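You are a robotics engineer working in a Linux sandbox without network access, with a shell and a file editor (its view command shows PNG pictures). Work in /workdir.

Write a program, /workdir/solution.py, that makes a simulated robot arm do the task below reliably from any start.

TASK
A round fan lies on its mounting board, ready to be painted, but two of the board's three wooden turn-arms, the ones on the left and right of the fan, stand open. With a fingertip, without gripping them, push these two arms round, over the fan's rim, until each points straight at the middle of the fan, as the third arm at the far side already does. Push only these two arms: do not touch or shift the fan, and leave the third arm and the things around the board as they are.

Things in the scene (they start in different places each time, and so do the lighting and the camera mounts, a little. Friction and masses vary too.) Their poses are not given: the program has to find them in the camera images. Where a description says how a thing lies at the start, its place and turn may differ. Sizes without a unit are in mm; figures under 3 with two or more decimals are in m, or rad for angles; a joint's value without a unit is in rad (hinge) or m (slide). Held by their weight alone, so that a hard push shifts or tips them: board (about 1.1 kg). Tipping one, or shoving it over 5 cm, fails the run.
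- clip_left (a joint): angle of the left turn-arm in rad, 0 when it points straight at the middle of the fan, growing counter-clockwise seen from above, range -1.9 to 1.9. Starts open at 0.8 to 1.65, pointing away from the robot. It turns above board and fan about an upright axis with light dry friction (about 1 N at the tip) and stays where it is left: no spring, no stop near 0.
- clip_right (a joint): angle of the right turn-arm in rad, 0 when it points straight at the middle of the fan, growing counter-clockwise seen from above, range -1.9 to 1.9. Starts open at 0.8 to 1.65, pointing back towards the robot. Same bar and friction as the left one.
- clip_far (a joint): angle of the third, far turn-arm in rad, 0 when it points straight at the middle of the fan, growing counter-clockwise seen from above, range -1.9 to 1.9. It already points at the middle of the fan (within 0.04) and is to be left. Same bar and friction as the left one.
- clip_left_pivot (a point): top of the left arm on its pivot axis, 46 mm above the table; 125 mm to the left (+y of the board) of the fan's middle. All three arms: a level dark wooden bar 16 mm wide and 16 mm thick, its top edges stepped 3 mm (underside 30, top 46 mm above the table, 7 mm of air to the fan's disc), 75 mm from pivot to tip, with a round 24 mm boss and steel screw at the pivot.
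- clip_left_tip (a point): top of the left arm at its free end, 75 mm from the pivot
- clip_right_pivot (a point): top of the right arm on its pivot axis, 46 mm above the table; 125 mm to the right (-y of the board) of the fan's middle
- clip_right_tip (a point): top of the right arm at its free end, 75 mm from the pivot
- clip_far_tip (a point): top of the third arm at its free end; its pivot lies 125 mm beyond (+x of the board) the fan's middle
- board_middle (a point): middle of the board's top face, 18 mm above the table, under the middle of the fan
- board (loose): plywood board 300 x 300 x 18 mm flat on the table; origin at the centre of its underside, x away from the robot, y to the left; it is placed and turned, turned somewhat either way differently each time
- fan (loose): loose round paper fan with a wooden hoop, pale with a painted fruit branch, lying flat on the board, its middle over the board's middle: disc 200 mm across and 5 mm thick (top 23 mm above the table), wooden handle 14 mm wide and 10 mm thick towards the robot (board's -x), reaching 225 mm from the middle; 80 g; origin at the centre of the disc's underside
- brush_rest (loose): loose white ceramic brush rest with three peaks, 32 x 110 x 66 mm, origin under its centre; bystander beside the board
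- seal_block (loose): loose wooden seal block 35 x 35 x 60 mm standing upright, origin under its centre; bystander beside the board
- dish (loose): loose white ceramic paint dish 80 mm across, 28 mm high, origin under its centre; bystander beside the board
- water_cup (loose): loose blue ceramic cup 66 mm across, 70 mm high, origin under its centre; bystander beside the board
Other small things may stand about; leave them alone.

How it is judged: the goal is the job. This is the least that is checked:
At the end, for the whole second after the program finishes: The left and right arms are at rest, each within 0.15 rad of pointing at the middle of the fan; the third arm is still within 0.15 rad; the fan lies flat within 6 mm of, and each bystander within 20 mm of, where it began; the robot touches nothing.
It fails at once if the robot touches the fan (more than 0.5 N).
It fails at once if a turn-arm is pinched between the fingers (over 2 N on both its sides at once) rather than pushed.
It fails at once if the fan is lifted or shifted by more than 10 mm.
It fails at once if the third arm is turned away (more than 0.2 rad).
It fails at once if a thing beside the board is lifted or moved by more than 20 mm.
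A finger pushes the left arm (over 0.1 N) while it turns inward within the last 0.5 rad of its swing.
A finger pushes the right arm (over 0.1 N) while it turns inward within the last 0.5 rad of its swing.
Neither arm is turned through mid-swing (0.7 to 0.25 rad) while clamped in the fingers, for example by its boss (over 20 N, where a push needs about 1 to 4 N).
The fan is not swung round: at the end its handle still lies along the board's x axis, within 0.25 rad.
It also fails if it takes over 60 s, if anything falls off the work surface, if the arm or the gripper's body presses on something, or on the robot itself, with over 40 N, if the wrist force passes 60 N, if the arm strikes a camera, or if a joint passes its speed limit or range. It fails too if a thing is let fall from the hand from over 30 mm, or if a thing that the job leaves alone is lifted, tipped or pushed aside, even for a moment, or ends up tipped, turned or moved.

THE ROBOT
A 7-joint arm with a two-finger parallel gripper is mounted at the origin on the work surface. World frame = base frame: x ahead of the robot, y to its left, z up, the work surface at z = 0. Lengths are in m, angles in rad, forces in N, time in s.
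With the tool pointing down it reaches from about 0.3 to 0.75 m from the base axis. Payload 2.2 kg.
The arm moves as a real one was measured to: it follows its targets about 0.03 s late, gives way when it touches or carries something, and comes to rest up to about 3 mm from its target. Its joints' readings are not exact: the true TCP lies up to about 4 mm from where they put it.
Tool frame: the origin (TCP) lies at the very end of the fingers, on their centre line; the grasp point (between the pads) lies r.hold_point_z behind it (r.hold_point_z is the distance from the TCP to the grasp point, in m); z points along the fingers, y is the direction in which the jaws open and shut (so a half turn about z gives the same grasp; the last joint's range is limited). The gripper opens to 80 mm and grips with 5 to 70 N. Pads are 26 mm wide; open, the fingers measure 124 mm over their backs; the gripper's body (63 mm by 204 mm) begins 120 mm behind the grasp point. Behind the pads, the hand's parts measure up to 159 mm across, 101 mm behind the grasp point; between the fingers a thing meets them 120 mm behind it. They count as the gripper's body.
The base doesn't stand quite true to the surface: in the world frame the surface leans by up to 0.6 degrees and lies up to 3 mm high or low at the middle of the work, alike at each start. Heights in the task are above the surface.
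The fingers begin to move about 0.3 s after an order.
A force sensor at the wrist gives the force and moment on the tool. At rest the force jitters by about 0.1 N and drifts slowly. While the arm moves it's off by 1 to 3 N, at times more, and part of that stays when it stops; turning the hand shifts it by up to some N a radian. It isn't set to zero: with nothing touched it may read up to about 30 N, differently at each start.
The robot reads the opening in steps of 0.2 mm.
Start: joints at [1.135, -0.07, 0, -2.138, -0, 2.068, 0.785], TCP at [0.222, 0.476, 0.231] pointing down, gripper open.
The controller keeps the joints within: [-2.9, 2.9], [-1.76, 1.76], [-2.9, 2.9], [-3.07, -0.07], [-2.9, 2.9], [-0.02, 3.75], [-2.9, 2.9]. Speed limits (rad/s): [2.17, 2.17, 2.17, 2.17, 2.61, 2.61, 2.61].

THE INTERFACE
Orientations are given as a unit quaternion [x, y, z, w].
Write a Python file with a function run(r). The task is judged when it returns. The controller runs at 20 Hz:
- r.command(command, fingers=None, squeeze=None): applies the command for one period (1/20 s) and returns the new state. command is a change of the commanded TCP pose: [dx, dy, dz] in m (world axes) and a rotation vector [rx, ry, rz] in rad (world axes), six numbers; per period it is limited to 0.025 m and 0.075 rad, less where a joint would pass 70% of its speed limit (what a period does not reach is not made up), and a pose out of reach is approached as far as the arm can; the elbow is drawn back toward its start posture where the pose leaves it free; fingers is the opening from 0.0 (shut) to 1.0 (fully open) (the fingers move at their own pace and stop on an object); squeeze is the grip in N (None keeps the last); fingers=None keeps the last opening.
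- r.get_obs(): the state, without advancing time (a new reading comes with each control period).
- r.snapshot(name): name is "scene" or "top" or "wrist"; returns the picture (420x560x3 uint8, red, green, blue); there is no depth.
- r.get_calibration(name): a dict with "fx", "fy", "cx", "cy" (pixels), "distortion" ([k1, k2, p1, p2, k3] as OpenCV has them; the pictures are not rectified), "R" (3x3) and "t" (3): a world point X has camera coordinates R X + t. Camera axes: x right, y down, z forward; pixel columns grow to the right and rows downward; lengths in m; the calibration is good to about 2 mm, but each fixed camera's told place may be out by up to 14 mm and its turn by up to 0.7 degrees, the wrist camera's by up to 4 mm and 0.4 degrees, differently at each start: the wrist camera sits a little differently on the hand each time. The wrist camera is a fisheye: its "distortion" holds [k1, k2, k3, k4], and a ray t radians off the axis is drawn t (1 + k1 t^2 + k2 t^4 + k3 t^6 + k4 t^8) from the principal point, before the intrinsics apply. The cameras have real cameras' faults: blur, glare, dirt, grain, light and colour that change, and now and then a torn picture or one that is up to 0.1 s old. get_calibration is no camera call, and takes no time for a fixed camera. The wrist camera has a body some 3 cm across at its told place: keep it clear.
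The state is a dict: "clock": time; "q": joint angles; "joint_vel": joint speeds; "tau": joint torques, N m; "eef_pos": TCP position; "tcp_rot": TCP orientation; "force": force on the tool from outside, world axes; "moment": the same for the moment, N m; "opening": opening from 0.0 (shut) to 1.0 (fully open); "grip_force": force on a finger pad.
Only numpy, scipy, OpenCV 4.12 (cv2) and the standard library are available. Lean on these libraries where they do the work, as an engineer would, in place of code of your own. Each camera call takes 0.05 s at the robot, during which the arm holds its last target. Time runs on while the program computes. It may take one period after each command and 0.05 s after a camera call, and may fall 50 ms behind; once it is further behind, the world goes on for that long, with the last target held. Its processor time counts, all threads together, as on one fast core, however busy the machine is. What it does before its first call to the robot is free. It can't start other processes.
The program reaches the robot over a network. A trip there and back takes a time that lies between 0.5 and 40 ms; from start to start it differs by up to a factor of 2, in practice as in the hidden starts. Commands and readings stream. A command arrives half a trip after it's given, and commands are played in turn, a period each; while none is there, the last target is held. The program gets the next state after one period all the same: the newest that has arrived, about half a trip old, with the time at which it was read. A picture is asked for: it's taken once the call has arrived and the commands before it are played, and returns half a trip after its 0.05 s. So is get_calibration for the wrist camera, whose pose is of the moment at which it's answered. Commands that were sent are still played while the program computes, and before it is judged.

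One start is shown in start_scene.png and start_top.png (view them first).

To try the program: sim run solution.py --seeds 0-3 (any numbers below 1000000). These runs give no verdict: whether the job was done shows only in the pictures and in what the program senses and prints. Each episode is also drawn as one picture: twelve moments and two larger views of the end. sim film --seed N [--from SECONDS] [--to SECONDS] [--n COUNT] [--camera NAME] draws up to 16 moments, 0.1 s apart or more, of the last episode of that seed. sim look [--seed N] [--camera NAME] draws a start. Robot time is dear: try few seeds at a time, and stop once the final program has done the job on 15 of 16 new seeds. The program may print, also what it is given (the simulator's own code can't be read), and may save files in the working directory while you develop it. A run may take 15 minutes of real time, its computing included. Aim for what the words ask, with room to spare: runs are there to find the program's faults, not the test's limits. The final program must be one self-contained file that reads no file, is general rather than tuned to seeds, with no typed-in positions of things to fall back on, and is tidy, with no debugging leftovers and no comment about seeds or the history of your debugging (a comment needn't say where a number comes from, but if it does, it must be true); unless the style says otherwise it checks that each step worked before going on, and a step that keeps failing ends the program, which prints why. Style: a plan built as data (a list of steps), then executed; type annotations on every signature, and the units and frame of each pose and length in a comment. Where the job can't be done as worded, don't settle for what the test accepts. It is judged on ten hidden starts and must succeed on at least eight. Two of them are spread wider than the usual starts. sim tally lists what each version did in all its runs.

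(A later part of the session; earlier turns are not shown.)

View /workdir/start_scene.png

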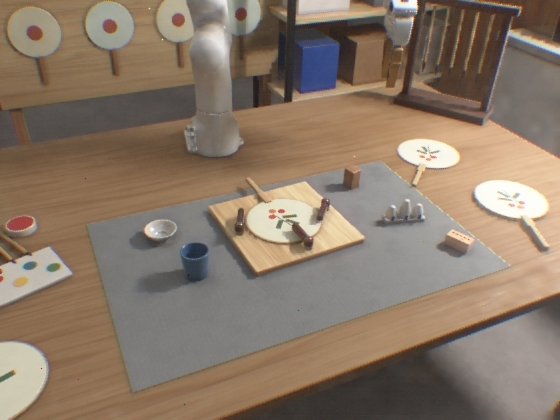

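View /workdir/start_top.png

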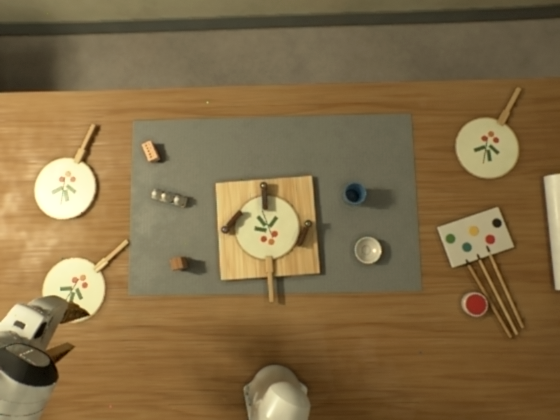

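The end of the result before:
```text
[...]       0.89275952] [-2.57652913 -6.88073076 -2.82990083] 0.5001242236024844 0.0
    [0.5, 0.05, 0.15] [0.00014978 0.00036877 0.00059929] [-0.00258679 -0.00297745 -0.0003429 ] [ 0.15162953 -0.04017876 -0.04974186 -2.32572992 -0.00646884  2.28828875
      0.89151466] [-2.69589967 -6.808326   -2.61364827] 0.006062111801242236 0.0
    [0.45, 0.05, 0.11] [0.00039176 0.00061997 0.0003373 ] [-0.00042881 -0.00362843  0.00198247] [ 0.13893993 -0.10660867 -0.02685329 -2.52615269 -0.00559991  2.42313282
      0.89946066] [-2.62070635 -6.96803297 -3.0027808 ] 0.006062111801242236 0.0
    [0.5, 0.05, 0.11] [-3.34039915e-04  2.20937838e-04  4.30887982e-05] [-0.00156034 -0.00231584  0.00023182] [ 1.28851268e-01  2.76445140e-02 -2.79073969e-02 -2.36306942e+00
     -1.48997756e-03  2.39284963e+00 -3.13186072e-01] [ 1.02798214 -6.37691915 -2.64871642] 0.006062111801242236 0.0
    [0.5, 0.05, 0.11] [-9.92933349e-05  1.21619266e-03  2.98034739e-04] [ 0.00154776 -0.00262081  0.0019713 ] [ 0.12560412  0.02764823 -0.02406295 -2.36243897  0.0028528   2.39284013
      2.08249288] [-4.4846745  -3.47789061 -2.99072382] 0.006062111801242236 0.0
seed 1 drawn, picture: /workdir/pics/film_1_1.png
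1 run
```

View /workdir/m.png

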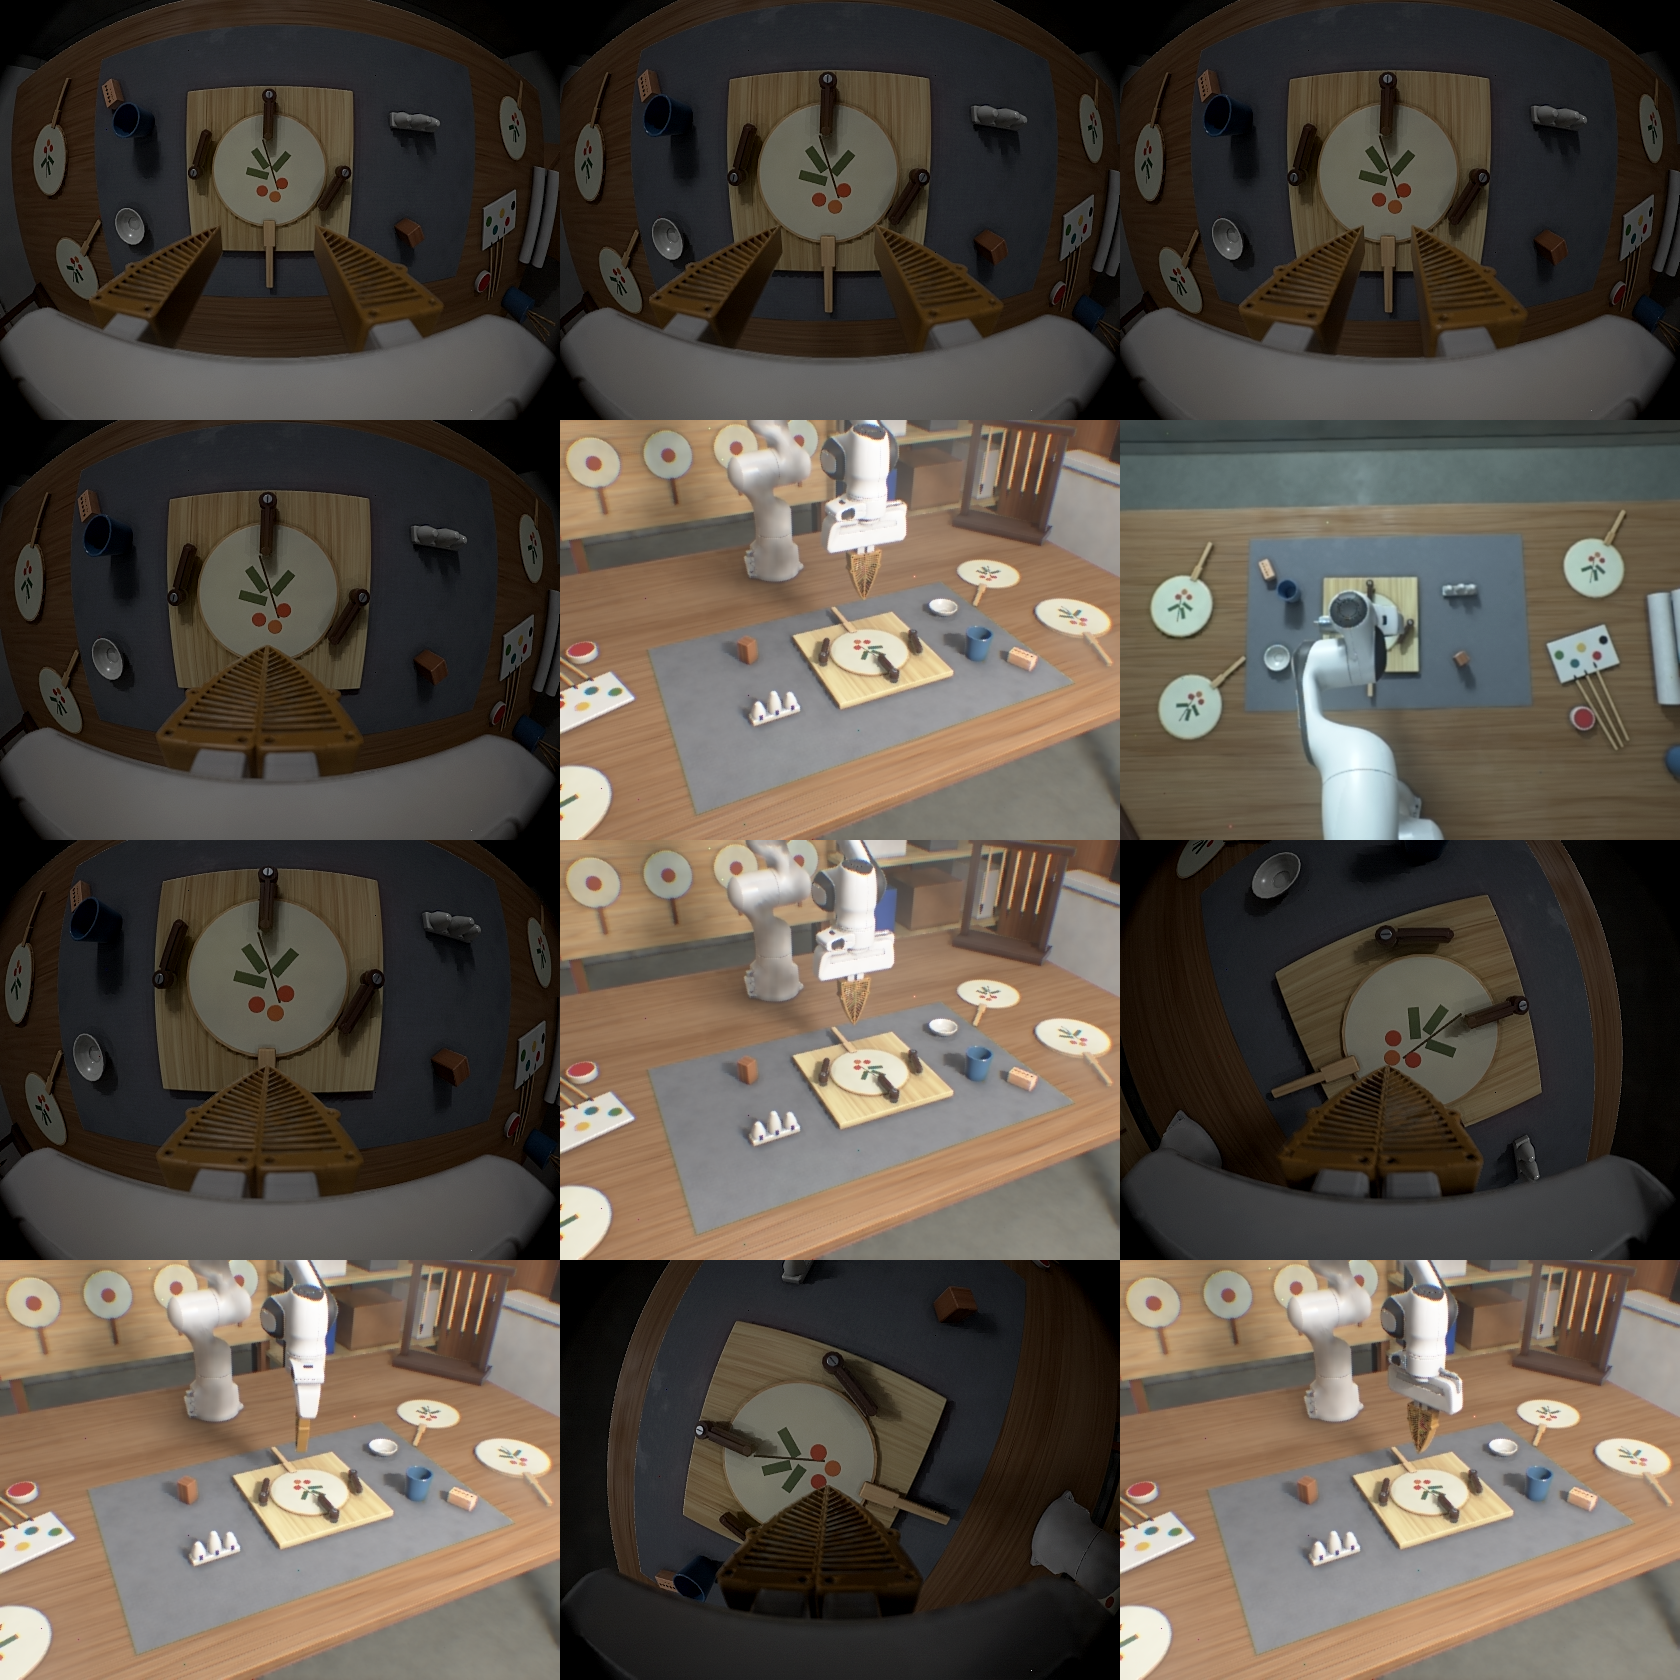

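```bash
cd /workdir; cat > v.py <<'E'
import cv2,numpy as np,pickle
from scipy.spatial.transform import Rotation as Ro
D=pickle.load(open('d/ex.pk','rb'))
for n,im,c,o in D:
    if n=='wrist':
        Q=Ro.from_quat(o['tcp_rot']).as_matrix()
        print(Q.T@(-c['R'].T@c['t']-o['eef_pos']), c['R']@o['eef_pos']+c['t'])
print(c['R']@Q)
a=cv2.resize(cv2.convertScaleAbs(D[9][1][10:350,130:410,::-1],alpha=2),None,fx=4,fy=4,interpolation=cv2.INTER_CUBIC)
n,im,c,o=D[9];Q=Ro.from_quat(o['tcp_rot']).as_matrix()
for x in (-.013,0,.013):
    p=cv2.fisheye.projectPoints((o['eef_pos']+Q@[x,0,0]).reshape(1,1,3),cv2.Rodrigues(c['R'])[0],c['t'],np.array([[c['fx'],0,c['cx']],[0,c['fy'],c['cy']],[0,0,1]]),c['distortion'])[0].ravel()
    cv2.circle(a,tuple(((p-[130,10]+.5)*4).astype(int)),2,(0,0,255),-1)
b=[cv2.resize(D[i][1][110:195,260:340,::-1],None,fx=8,fy=8,interpolation=cv2.INTER_CUBIC) for i in (10,12)]
cv2.imwrite('m.png',np.hstack([a,np.vstack(b)]))
E
python3 v.py
```

View /workdir/m.png

View /workdir/pics/film_1_1.png

```text
[ 0.06900052  0.00627698 -0.18520687] [-0.00613627  0.02382587  0.19620584]
[ 0.0690034   0.00628222 -0.18521111] [-0.00613717  0.02382864  0.19621066]
[ 0.06899922  0.00627468 -0.18520798] [-0.00613524  0.02382277  0.19620677]
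[ 0.06899967  0.00628052 -0.18519701] [-0.00613936  0.02382168  0.19619676]
[ 0.06899914  0.00627823 -0.18520198] [-0.00613557  0.023822    0.19620127]
[ 0.06899972  0.00627114 -0.18520654] [-0.00613407  0.02382351  0.19620542]
[ 0.06899817  0.00627294 -0.18519451] [-0.00613015  0.02382127  0.19619396]
[ 0.06899589  0.00627437 -0.18520641] [-0.00613453  0.02381976  0.19620448]
[[-0.69233873 -0.72140225 -0.0156803 ]
 [ 0.39511523 -0.39720127  0.82832065]
 [-0.60378062  0.56728295  0.56003484]]
```

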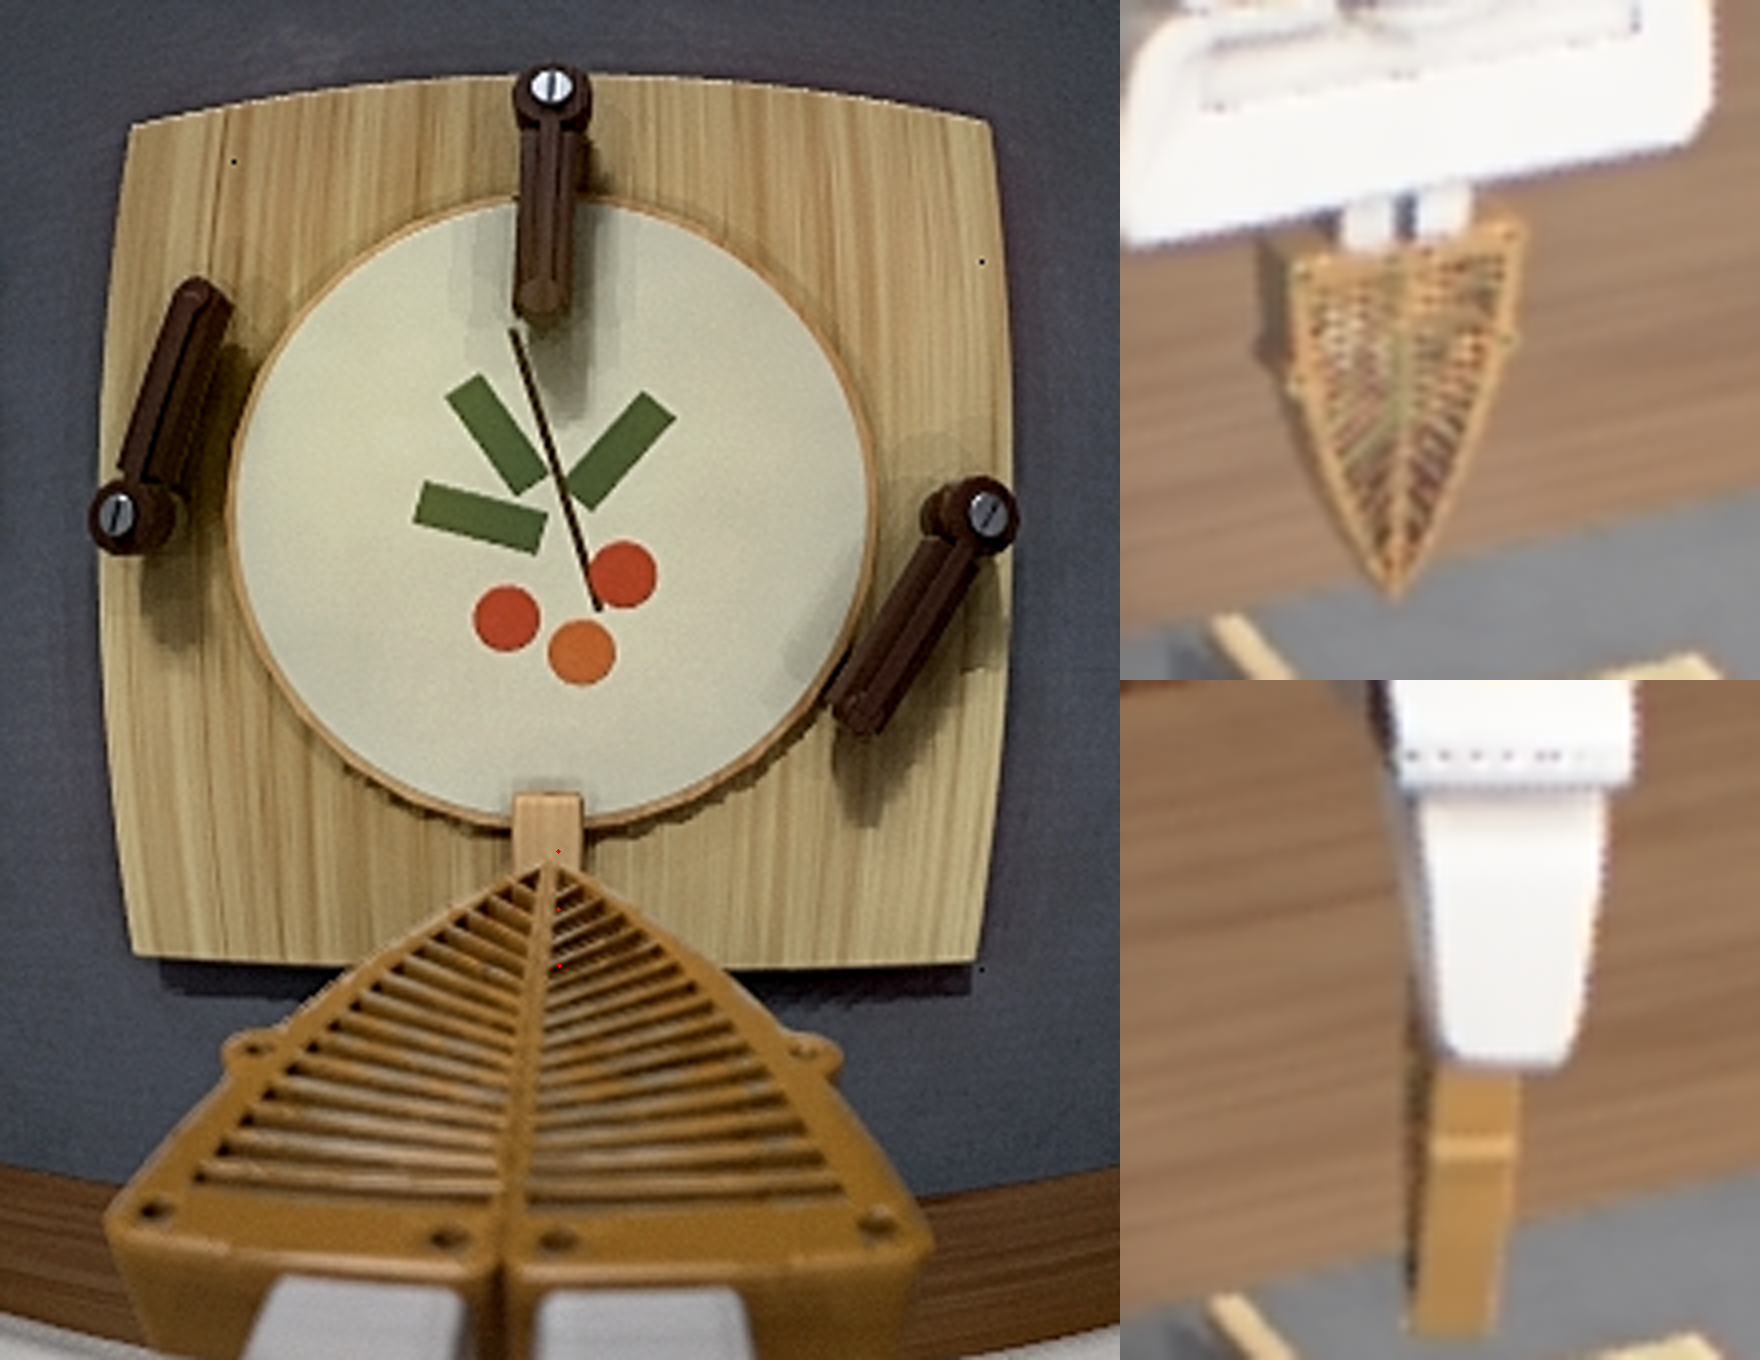

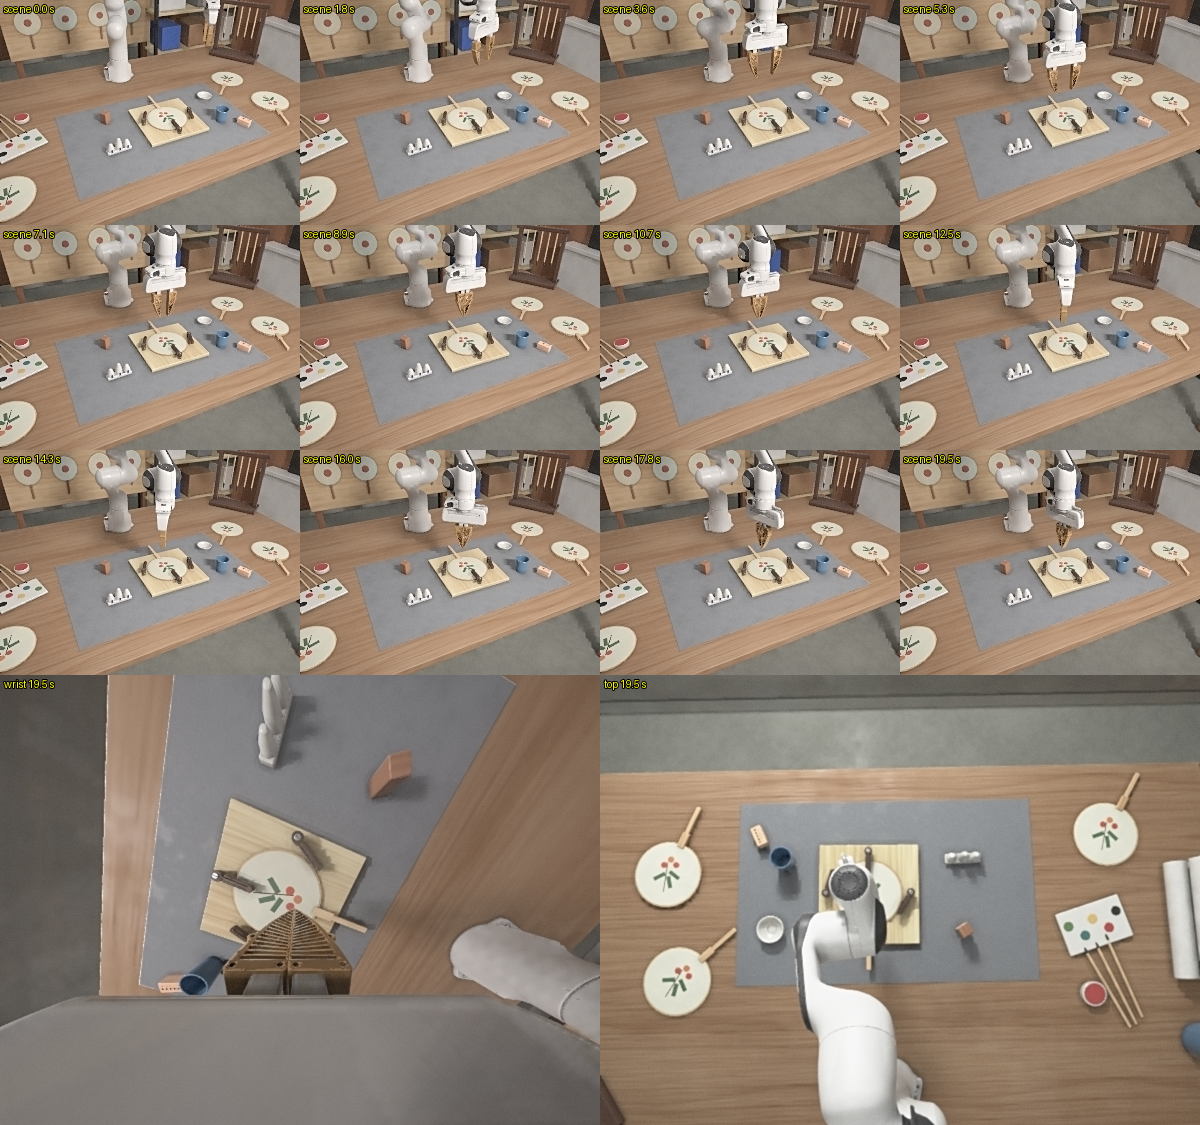

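```bash
cd /workdir; cat > solution.py <<'E'
"""Push the fan board's two open turn-arms round until they point at the fan's middle.

The top camera finds the board roughly. The wrist camera then measures the three pivot
screws and the arms' angles, and does so again after every push. The tip of the shut
fingers pushes each arm along an arc, at a height between the fan and the arm's top.

Units: m, rad, N, s. Frames:
  world: the robot's base, x ahead, y left, z up.
  board: origin at the centre of the board's underside, x to the far arm, y left, z up.
  tool:  origin at the TCP. It is held pointing down, its x along the board's x.
"""
from dataclasses import dataclass, field
from itertools import product
from typing import Any, Callable

import cv2
import numpy as np
from scipy import ndimage
from scipy.spatial.transform import Rotation

Array = np.ndarray

# The board and what is on it: m, board frame.
BOARD_HALF = 0.150
FAN_RADIUS = 0.100
FAN_TOP = 0.023
HANDLE_REACH = 0.225
HANDLE_HALF_WIDTH = 0.007
PIVOTS = {"left": np.array([0.0, 0.125]),
          "right": np.array([0.0, -0.125]),
          "far": np.array([0.125, 0.0])}
BAR_LENGTH = 0.075
BAR_HALF_WIDTH = 0.008
BAR_TOP = 0.046
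BAR_SECTION = np.array([[-0.008, 0.030], [-0.008, 0.043], [-0.005, 0.046],  # corners as
                        [0.005, 0.046], [0.008, 0.043], [0.008, 0.030]])    # (across, z)
BOSS_RADIUS = 0.012
SCREW_RADIUS = 0.006
SCREW_TOP = 0.048

# Pushing and looking.
TIP_HALF_SIZE = np.array([0.013, 0.006])  # m, tool x and y: shut fingers, level with a bar
PUSH_RADIUS = 0.060    # m along the bar, from its pivot to the contact
PUSH_HEIGHT = 0.034    # m, board z of the TCP: 11 mm over the fan, 12 mm under a bar's top
CLEAR_HEIGHT = 0.095   # m, board z of the TCP: over the arms and the bystanders
TRAVEL_HEIGHT = 0.180  # m, board z of the TCP on arriving and leaving
APPROACH_GAP = 0.010   # m of air across the bar while the fingertip comes down
RELEASE_GAP = 0.006    # m of air across the bar while the fingertip goes up
VIEWPOINTS = ((-0.070, 0.0), (-0.050, 0.025), (-0.085, -0.025))  # m, board xy of the TCP
MAX_TIP_OFFSET = 0.008   # m, board x: most the fingertip is believed to be off its told place
MAX_HEIGHT_DOUBT = 0.014  # m, world z: most the board may be seen off the nominal surface
AIM_TOLERANCE = 0.04   # rad: an arm further from its goal is pushed again
DONE_TOLERANCE = 0.08  # rad: the last check of all three arms

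# Motion.
PERIOD = 0.05          # s
FREE_SPEED = 0.20      # m/s, mean over a move
DESCENT_SPEED = 0.06   # m/s, mean over a move
PUSH_SPEED = 0.03      # m/s, mean over a move
TURN_SPEED = 0.6       # rad/s, mean over a move
FORCE_LIMIT = 8.0      # N, change of the wrist force that stops a guarded move
SQUEEZE = 10.0         # N, holds the empty fingers shut
TIME_LIMIT = 50.0      # s, after which no push is begun


class StepFailed(Exception):
    """A step's check did not pass; the message says why."""


def heading(angle: float | Array) -> Array:
    """Unit vectors (..., 2) at `angle` (rad) counter-clockwise from x."""
    return np.stack([np.cos(angle), np.sin(angle)], axis=-1)


def at_height(xy: Array, z: float) -> Array:
    """Points (..., 3) from `xy` (..., 2) and `z`: m, in any one frame."""
    return np.concatenate([xy, np.full(xy.shape[:-1] + (1,), z)], axis=-1)


def grid(half: float, cell: float) -> Array:
    """Square grid (n, n, 2) of xy points about the origin, indexed [x, y]; all in m."""
    ticks = cell * np.arange(-round(half / cell), round(half / cell) + 1)
    return np.stack(np.meshgrid(ticks, ticks, indexing="ij"), axis=-1)


def bar_axes(name: str, angle: float | Array) -> tuple[Array, Array]:
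    """Board-frame unit vectors along an arm at `angle` (rad) and across it (anticlockwise)."""
    direction = np.arctan2(-PIVOTS[name][1], -PIVOTS[name][0]) + angle
    return heading(direction), heading(direction + np.pi / 2)


@dataclass(frozen=True)
class Board:
    """Pose of the board frame."""
    origin: Array  # m, world
    yaw: float     # rad about world z

    def to_world(self, points: Array) -> Array:
        """Board-frame points (..., 3) in the world frame, m."""
        return points @ Rotation.from_euler("z", self.yaw).as_matrix().T + self.origin


# ---------------------------------------------------------------- perception

@dataclass(frozen=True)
class View:
    """A picture with its camera's calibration."""
    image: Array  # RGB, float32, 0 to 255
    calibration: dict[str, Any]
    fisheye: bool

    def position(self) -> Array:
        """The camera's place: m, world."""
        return -np.asarray(self.calibration["R"]).T @ self.calibration["t"]

    def sample(self, points: Array) -> Array:
        """Colours (rows, columns, 3) seen at `points` (rows, columns, 3): m, world."""
        c = self.calibration
        intrinsics = np.array([[c["fx"], 0, c["cx"]], [0, c["fy"], c["cy"]], [0, 0, 1.0]])
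        local = points.reshape(-1, 1, 3) @ np.asarray(c["R"]).T + c["t"]  # m, camera frame
        project = cv2.fisheye.projectPoints if self.fisheye else cv2.projectPoints
        pixels = project(local, np.zeros(3), np.zeros(3), intrinsics, np.asarray(c["distortion"]))[0]
        pixels = pixels.reshape(points.shape[:2] + (2,)).astype(np.float32)
        return cv2.remap(self.image, pixels, None, cv2.INTER_LINEAR, borderMode=cv2.BORDER_REPLICATE)


def draw_board(yaw: float, cell: float) -> Array:
    """RGB sketch of the board from above, turned by `yaw` (rad), `cell` m to a pixel."""
    xy = grid(0.21, cell) @ Rotation.from_euler("z", yaw).as_matrix()[:2, :2]  # m, board
    x, y = xy[..., 0], xy[..., 1]
    mat, plywood, paper, dark_wood = (120, 120, 120), (195, 170, 115), (205, 205, 185), (60, 40, 30)
    sketch = np.full(x.shape + (3,), mat, np.float32)
    sketch[np.maximum(abs(x), abs(y)) < BOARD_HALF] = plywood
    sketch[(x < 0) & (x > -HANDLE_REACH) & (abs(y) < HANDLE_HALF_WIDTH)] = plywood
    sketch[np.hypot(x, y) < FAN_RADIUS] = paper
    far = PIVOTS["far"][0]
    sketch[(x < far) & (x > far - BAR_LENGTH) & (abs(y) < BAR_HALF_WIDTH)] = dark_wood
    for pivot in PIVOTS.values():
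        sketch[np.linalg.norm(xy - pivot, axis=-1) < BOSS_RADIUS] = dark_wood
    return sketch


def local_contrast(image: Array) -> Array:
    """Brightness and yellowness of an RGB picture, with slow changes of light taken out."""
    red, green, blue = cv2.split(np.log(image + 10))
    channels = cv2.merge([green, red + green - 2 * blue])
    return cv2.GaussianBlur(channels, None, 1) - cv2.GaussianBlur(channels, None, 8)


def locate_board(view: View) -> Board:
    """The board's rough pose, by matching its sketch over the robot's reach."""
    cell = 0.004  # m
    area = grid(0.60, cell) + [0.52, 0.0]  # m, world xy: the reach and a margin round it
    seen = local_contrast(view.sample(at_height(area, FAN_TOP)))
    matches = []
    for yaw in np.arange(-1.2, 1.21, 0.05):
        template = local_contrast(draw_board(yaw, cell))
        _, score, _, (column, row) = cv2.minMaxLoc(cv2.matchTemplate(seen, template, cv2.TM_CCOEFF_NORMED))
        half = len(template) // 2
        matches.append((score, yaw, *area[row + half, column + half]))
    score, yaw, x, y = max(matches)
    if score < 0.35:
        raise StepFailed(f"no board in the top picture (best match {score:.2f})")
    return Board(np.array([x, y, 0.0]), yaw)


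def screw_candidates(view: View, board: Board, name: str) -> list[Array]:
    """Bright spots in a dark ring near a pivot, each as [x, y, score]; xy in m, world."""
    cell = 0.0005  # m
    area = board.to_world(at_height(grid(0.055, cell) + PIVOTS[name], SCREW_TOP))
    blue = cv2.GaussianBlur(np.log(view.sample(area)[..., 2] + 8), None, 2)
    radius = np.linalg.norm(grid(0.75 * BOSS_RADIUS, cell), axis=-1)
    template = cv2.GaussianBlur((radius < SCREW_RADIUS).astype(np.float32), None, 2)
    score = cv2.matchTemplate(blue, template, cv2.TM_CCOEFF_NORMED)
    rows, columns = np.nonzero((score == ndimage.maximum_filter(score, 15)) & (score > 0.4))
    half = len(template) // 2
    spots = np.column_stack([area[rows + half, columns + half, :2], score[rows, columns]])
    return list(spots[np.argsort(-spots[:, 2])[:5]])


def refine_board(view: View, rough: Board) -> Board:
    """The board's pose from the three spots that best form the triangle of its screws."""
    # A similarity's (scale cos, scale sin, x, y) times this gives the screws' world xy.
    model = np.array([row for x, y in PIVOTS.values() for row in ([x, -y, 1, 0], [y, x, 0, 1])])
    camera = view.position()
    best, best_score = None, 0.55
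    for triple in product(*(screw_candidates(view, rough, name) for name in PIVOTS)):
        spots = np.array(triple)
        fit = np.linalg.lstsq(model, spots[:, :2].ravel(), rcond=None)[0]
        misfit = abs(model @ fit - spots[:, :2].ravel()).max()  # m
        # A triangle that looks too large is nearer to the camera in the same proportion.
        middle = camera + (at_height(fit[2:], rough.origin[2] + SCREW_TOP) - camera) / np.hypot(*fit[:2])
        board = Board(middle - [0.0, 0.0, SCREW_TOP], np.arctan2(fit[1], fit[0]))
        if misfit < 0.002 and abs(board.origin[2]) < MAX_HEIGHT_DOUBT and spots[:, 2].mean() > best_score:
            best, best_score = board, spots[:, 2].mean()
    if best is None:
        raise StepFailed("the wrist camera does not see the three pivot screws")
    return best


def measure_arm(view: View, board: Board, name: str) -> float:
    """The arm's angle (rad): where a bar's outline best parts dark red wood from the rest."""
    angles = np.arange(-1.9, 1.9, 0.005)
    along, across = bar_axes(name, angles)
    camera = Rotation.from_euler("z", -board.yaw).apply(view.position() - board.origin)  # m, board
    # The outline's two edges, cast from the camera on the plane of the bar's top: m across.
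    camera_across = (across @ (camera[:2] - PIVOTS[name]))[:, None]
    shrink = (camera[2] - BAR_TOP) / (camera[2] - BAR_SECTION[:, 1])
    corners = camera_across + (BAR_SECTION[:, 0] - camera_across) * shrink
    centre_line = PIVOTS[name] + along[:, None] * np.linspace(0.022, 0.066, 16)[:, None]  # m, board

    def woodiness(offset: Array) -> Array:
        """For each angle, how dark and red the line `offset` m across the bar is."""
        line = centre_line + (across * offset[:, None])[:, None]
        red, green, _ = cv2.split(np.log(view.sample(board.to_world(at_height(line, BAR_TOP))) + 5))
        return (red - 2 * green).mean(axis=1)

    edges = [np.mean([woodiness(edge + inward * depth) - woodiness(edge - inward * depth)
                      for depth in (0.001, 0.0025)], axis=0)
             for edge, inward in ((corners.min(axis=1), 1), (corners.max(axis=1), -1))]
    score = ndimage.gaussian_filter1d(np.sqrt(np.prod(np.maximum(edges, 0), axis=0)), 2)
    if score.max() < 0.25:
        raise StepFailed(f"the wrist camera does not see the {name} arm")
    return float(angles[score.argmax()])


# ---------------------------------------------------------------- motion

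@dataclass(frozen=True)
class Move:
    """A TCP path, followed from wherever the hand is."""
    path: Array            # (n, 3) or (3,): m, board frame
    speed: float           # m/s, mean
    guarded: bool = False  # stop on an unexpected force
    settle: bool = False   # take out the position error at the end; for free air only


class Robot:
    """The arm with its fingers shut, and its cameras."""

    def __init__(self, r: Any) -> None:
        self.r = r
        state = r.get_obs()
        self.position = np.array(state["eef_pos"])            # m, world: the TCP's target
        self.rotation = Rotation.from_quat(state["tcp_rot"])  # tool to world: its target

    def send(self, change: Array) -> dict[str, Any]:
        """Change the target for one period: [dx, dy, dz] in m, [rx, ry, rz] in rad, world."""
        return self.r.command(change, fingers=0.0, squeeze=SQUEEZE)

    def hold(self, periods: int) -> dict[str, Any]:
        """Keep the target for some periods and return the last state."""
        return [self.send(np.zeros(6)) for _ in range(periods)][-1]

    def settle(self) -> None:
        """Bring the measured TCP to the target, and check that it gets there."""
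        error = self.position - self.hold(3)["eef_pos"]  # m, world
        for _ in range(4):
            if np.linalg.norm(error) < 0.0012:
                return
            self.send(np.r_[np.clip(0.8 * error, -0.004, 0.004), np.zeros(3)])
            error = self.position - self.hold(3)["eef_pos"]
        if np.linalg.norm(error) > 0.004:
            raise StepFailed(f"the hand stops {1000 * np.linalg.norm(error):.0f} mm from its target")

    def follow(self, move: Move, board: Board) -> None:
        """Make the move with a smooth start and stop, turning the hand square to the board."""
        points = np.vstack([self.position, board.to_world(move.path)])  # m, world
        distance = np.r_[0.0, np.cumsum(np.linalg.norm(np.diff(points, axis=0), axis=1))]  # m
        turn = (Rotation.from_euler("xz", [np.pi, board.yaw]) * self.rotation.inv()).as_rotvec()  # rad, world
        duration = 0.25 + max(distance[-1] / move.speed, np.linalg.norm(turn) / TURN_SPEED)  # s
        shares = (1 - np.cos(np.linspace(0, np.pi, int(duration / PERIOD) + 1))) / 2
        rest_force = np.array(self.r.get_obs()["force"])  # N, world
        for share, gain in zip(shares[1:], np.diff(shares)):
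            target = np.array([np.interp(share * distance[-1], distance, axis) for axis in points.T])
            state = self.send(np.r_[target - self.position, gain * turn])
            self.position, self.rotation = target, Rotation.from_rotvec(gain * turn) * self.rotation
            force = np.linalg.norm(state["force"] - rest_force)
            if move.guarded and force > FORCE_LIMIT:
                raise StepFailed(f"the fingers met an unexpected force of {force:.0f} N")
        if move.settle:
            self.settle()

    def rise(self, board: Board) -> None:
        """Go straight up to the clear height, if below it."""
        here = Rotation.from_euler("z", -board.yaw).apply(self.position - board.origin)  # m, board
        if here[2] < CLEAR_HEIGHT:
            self.follow(Move(at_height(here[:2], CLEAR_HEIGHT), FREE_SPEED / 2), board)

    def view(self, camera: str) -> View:
        """The median of three pictures, which drops a torn one and some grain."""
        image = np.median([self.r.snapshot(camera) for _ in range(3)], axis=0).astype(np.float32)
        return View(image, self.r.get_calibration(camera), fisheye=camera == "wrist")


def push_moves(name: str, start: float, goal: float, tip_offset: float) -> list[Move]:
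    """Moves that push an arm from `start` to `goal` (rad) and then ease off it.

    `tip_offset` is the fingertip's true place less its told one: m, board x.
    """
    along, across = bar_axes(name, np.linspace(start, goal, 40))
    outward = np.sign(start - goal) * across  # from the bar to the fingertip
    # The fingertip is a rectangle square to the board; its leading corner rides on the bar.
    corner = -TIP_HALF_SIZE * np.sign(outward.mean(axis=0))  # m, board xy, from the TCP
    stand_off = BAR_HALF_WIDTH + abs(outward) @ TIP_HALF_SIZE  # m across the bar
    radius = PUSH_RADIUS - along @ corner  # m along the bar
    arc = PIVOTS[name] + radius[:, None] * along + stand_off[:, None] * outward - [tip_offset, 0.0]  # m, board
    entry = arc[0] + APPROACH_GAP * outward[0]    # m, board
    release = arc[-1] + RELEASE_GAP * outward[-1]  # m, board
    return [
        Move(at_height(entry, CLEAR_HEIGHT), FREE_SPEED, settle=True),
        Move(at_height(entry, PUSH_HEIGHT), DESCENT_SPEED, guarded=True, settle=True),
        Move(at_height(arc, PUSH_HEIGHT), PUSH_SPEED, guarded=True),
        Move(at_height(arc[-1], PUSH_HEIGHT), PUSH_SPEED, guarded=True),  # lets the hand catch up
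        Move(at_height(release, PUSH_HEIGHT), PUSH_SPEED),
    ]


# ---------------------------------------------------------------- the job

class Job:
    """What is known of the scene, and the actions that the plan's steps name."""

    def __init__(self, robot: Robot) -> None:
        self.robot = robot
        self.board: Board | None = None
        self.angles: dict[str, float] = {}  # rad, as last seen; empty once out of date
        self.tip_offset = 0.0               # m, board x: true fingertip less told fingertip

    def find_board(self) -> None:
        """Get the board's rough pose from the top camera."""
        self.board = locate_board(self.robot.view("top"))

    def hover(self) -> None:
        """Go high over the board, and check that the fingers are shut."""
        above = at_height(np.array(VIEWPOINTS[0]), TRAVEL_HEIGHT)  # m, board
        self.robot.follow(Move(above, FREE_SPEED, settle=True), self.board)
        if self.robot.hold(1)["opening"] > 0.05:
            raise StepFailed("the fingers do not shut")

    def survey(self) -> None:
        """Measure the board and its arms with the wrist camera, from the first view that serves."""
        for viewpoint in VIEWPOINTS:
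            self.robot.follow(Move(at_height(np.array(viewpoint), CLEAR_HEIGHT), FREE_SPEED), self.board)
            self.robot.hold(7)
            view = self.robot.view("wrist")
            try:
                seen = refine_board(view, self.board)
                self.angles = {name: measure_arm(view, seen, name) for name in PIVOTS}
                break
            except StepFailed:
                if viewpoint == VIEWPOINTS[-1]:
                    raise
        # The seen height and the nominal z = 0 are each good to a few mm: take their mean.
        self.board = Board(seen.origin * [1.0, 1.0, 0.5], seen.yaw)
        print(f"board seen at {np.round(seen.origin, 4)} m, turned {seen.yaw:.3f} rad; arms (rad):",
              ", ".join(f"{name} {angle:+.3f}" for name, angle in self.angles.items()))

    def turn_arm(self, name: str, goal: float, tolerance: float) -> None:
        """Push an arm to within `tolerance` of `goal` (both rad), and look whether it got there."""
        if not self.angles:
            self.survey()
        start = self.angles[name]
        if abs(start - goal) <= tolerance:
            return
        if self.robot.hold(1)["clock"] > TIME_LIMIT:
            raise StepFailed("no time is left for another push")
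        self.angles = {}
        try:
            for move in push_moves(name, start, goal, self.tip_offset):
                self.robot.follow(move, self.board)
        finally:
            self.robot.rise(self.board)
        self.survey()
        miss = self.angles[name] - goal  # rad
        # Where the arm was left tells where the fingertip really was, unless it slipped off.
        offset = self.tip_offset + miss * PUSH_RADIUS * bar_axes(name, goal)[1][0]  # m, board x
        if abs(offset) < MAX_TIP_OFFSET:
            self.tip_offset = offset
        if abs(miss) > tolerance:
            raise StepFailed(f"the {name} arm stands {miss:+.2f} rad from its goal")

    def check_arms(self) -> None:
        """Check that all three arms point at the fan's middle."""
        self.survey()
        for name, angle in self.angles.items():
            if abs(angle) > DONE_TOLERANCE:
                raise StepFailed(f"the {name} arm points {angle:+.2f} rad off the fan's middle")


@dataclass(frozen=True)
class Step:
    """One step of the plan; its action raises StepFailed if it did not work."""
    title: str
    action: Callable[..., None]
    arguments: dict[str, Any] = field(default_factory=dict)
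    tries: int = 3


# Goals and tolerances are arm angles in rad. The first push stops short, so that the
# fingertip's offset is known before either arm could be pushed too far.
PLAN = [
    Step("find the board", Job.find_board),
    Step("go over the board", Job.hover),
    Step("measure the arms", Job.survey, tries=2),
    Step("swing the left arm in", Job.turn_arm, {"name": "left", "goal": 0.2, "tolerance": 0.15}),
    Step("line up the left arm", Job.turn_arm, {"name": "left", "goal": 0.0, "tolerance": AIM_TOLERANCE}),
    Step("swing the right arm in", Job.turn_arm, {"name": "right", "goal": 0.0, "tolerance": 0.15}),
    Step("line up the right arm", Job.turn_arm, {"name": "right", "goal": 0.0, "tolerance": AIM_TOLERANCE}),
    Step("check all three arms", Job.check_arms, tries=2),
    Step("leave the board", Job.hover),
]


def execute(step: Step, job: Job) -> bool:
    """Try a step until it works or its tries are used up; return whether it worked."""
    for attempt in range(1, step.tries + 1):
        try:
            step.action(job, **step.arguments)
            return True
        except StepFailed as reason:
            print(f"'{step.title}' failed (try {attempt} of {step.tries}): {reason}")
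    return False


def run(r: Any) -> None:
    """Carry out the plan on the robot `r`."""
    job = Job(Robot(r))
    for step in PLAN:
        if not execute(step, job):
            print(f"Stopped: could not {step.title}, for the reason above.")
            return
    print("Done: all three arms point at the middle of the fan.")
E
cat > t.py <<'E'
import pickle,time,cv2,numpy as np
import solution as S
D=pickle.load(open('d/ex.pk','rb'))
mm=cv2.minMaxLoc; sc=[]
def f(a): o=mm(a); sc.append(o[1]); return o
cv2.minMaxLoc=f
O=[]
for fn in [f'pics/look_{i}.png' for i in range(1,9)]+['start_top.png']:
    v=S.View(cv2.imread(fn)[...,::-1].astype(np.float32),D[0][2],False);t=time.process_time();sc.clear()
    b=S.locate_board(v);print(b,max(sc),np.median(sc),time.process_time()-t)
    O.append(v.sample(b.to_world(S.at_height(S.grid(.25,.002),.023)))[::-1,::-1,::-1])
cv2.imwrite('m.png',np.vstack([np.hstack(O[i:i+3]) for i in (0,3,6)]))
b=S.locate_board(S.View(D[0][1].astype(np.float32),D[0][2],False));print(b)
for n,im,c,o in D[3:]:
    if n=='wrist':
        v=S.View(im.astype(np.float32),c,True)
        print([np.round([s[2] for s in S.screw_candidates(v,b,k)],2) for k in S.PIVOTS]);t=time.process_time()
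        try:
            w=S.refine_board(v,b);print(w,[round(S.measure_arm(v,w,k),3) for k in S.PIVOTS],time.process_time()-t)
        except S.StepFailed as e: print(e)
E
python3 t.py
```

View /workdir/m.png

```text
Board(origin=array([ 0.512, -0.096,  0.   ]), yaw=np.float64(-0.39999999999999925)) 0.6904970407485962 0.23325137794017792 0.41258129
Board(origin=array([0.536, 0.068, 0.   ]), yaw=np.float64(1.1102230246251565e-15)) 0.7241882681846619 0.22235290706157684 0.36949512000000007
Board(origin=array([ 0.548, -0.028,  0.   ]), yaw=np.float64(-0.39999999999999925)) 0.6928613185882568 0.22963328659534454 0.34713892000000013
Board(origin=array([0.576, 0.004, 0.   ]), yaw=np.float64(-0.09999999999999898)) 0.7213843464851379 0.22203271090984344 0.38903431
Board(origin=array([0.584, 0.   , 0.   ]), yaw=np.float64(-0.5999999999999994)) 0.6893443465232849 0.2620662450790405 0.4119320799999997
Board(origin=array([0.488, 0.028, 0.   ]), yaw=np.float64(-0.049999999999998934)) 0.6834633350372314 0.20761436223983765 0.4021548890000002
Board(origin=array([ 0.48 , -0.008,  0.   ]), yaw=np.float64(0.15000000000000124)) 0.7335101366043091 0.24457350373268127 0.39645196999999976
Board(origin=array([ 0.584, -0.024,  0.   ]), yaw=np.float64(-0.49999999999999933)) 0.7007861733436584 0.24612222611904144 0.37431978999999993
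Board(origin=array([0.464, 0.016, 0.   ]), yaw=np.float64(0.050000000000001155)) 0.5837538242340088 0.21623048186302185 0.3476639499999994
Board(origin=array([0.536, 0.068, 0.   ]), yaw=np.float64(1.1102230246251565e-15))
[array([0.89, 0.61, 0.59, 0.55, 0.55]), array([0.9 , 0.71, 0.63, 0.63, 0.56]), array([0.91, 0.7 , 0.64, 0.61, 0.61])]
Board(origin=array([ 0.54360274,  0.05720135, -0.0022099 ]), yaw=np.float64(-0.007042137108311413)) [1.3, 1.1, -0.02] 0.0772825199999998
[array([0.84, 0.61, 0.59, 0.54, 0.53]), array([0.87, 0.75, 0.66, 0.63, 0.63]), array([0.88, 0.7 , 0.63, 0.62, 0.61])]
Board(origin=array([ 0.54339999,  0.05654776, -0.00114704]), yaw=np.float64(-0.008031955789581182)) [1.31, 1.08, -0.015] 0.06989239999999963
[array([0.84, 0.62, 0.61, 0.57, 0.56]), array([0.87, 0.62, 0.62, 0.59, 0.59]), array([0.88, 0.71, 0.68, 0.63, 0.61])]
Board(origin=array([ 0.5434    ,  0.05654769, -0.00114749]), yaw=np.float64(-0.008031955789581182)) [1.095, 1.08, -0.02] 0.07023275000000062
[array([0.84, 0.6 , 0.6 , 0.59, 0.59]), array([0.86, 0.68, 0.62, 0.61, 0.6 ]), array([0.89, 0.69, 0.64, 0.62, 0.61])]
Board(origin=array([ 0.54340001,  0.05654766, -0.00114743]), yaw=np.float64(-0.008031955789581182)) [1.095, 1.075, -0.015] 0.06774745999999965
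[array([0.85, 0.63, 0.58, 0.56, 0.53]), array([0.86, 0.7 , 0.68, 0.6 , 0.6 ]), array([0.91, 0.68, 0.62, 0.61, 0.61])]
Board(origin=array([ 0.54349805,  0.05646659, -0.00060728]), yaw=np.float64(-0.010525927031724253)) [1.275, 1.085, -0.0] 0.06850561000000077
[array([0.91, 0.64, 0.62, 0.57, 0.56]), array([0.65, 0.6 , 0.58, 0.55, 0.52]), array([0.83, 0.69, 0.65, 0.61, 0.61])]
the wrist camera does not see the three pivot screws
[array([0.65, 0.63, 0.57, 0.57, 0.56]), array([0.88, 0.77, 0.62, 0.59, 0.57]), array([0.91, 0.65, 0.63, 0.62, 0.6 ])]
the wrist camera does not see the three pivot screws
[ WARN:0@3.947] global loadsave.cpp:1063 imwrite_ Unsupported depth image for selected encoder is fallbacked to CV_8U.
```

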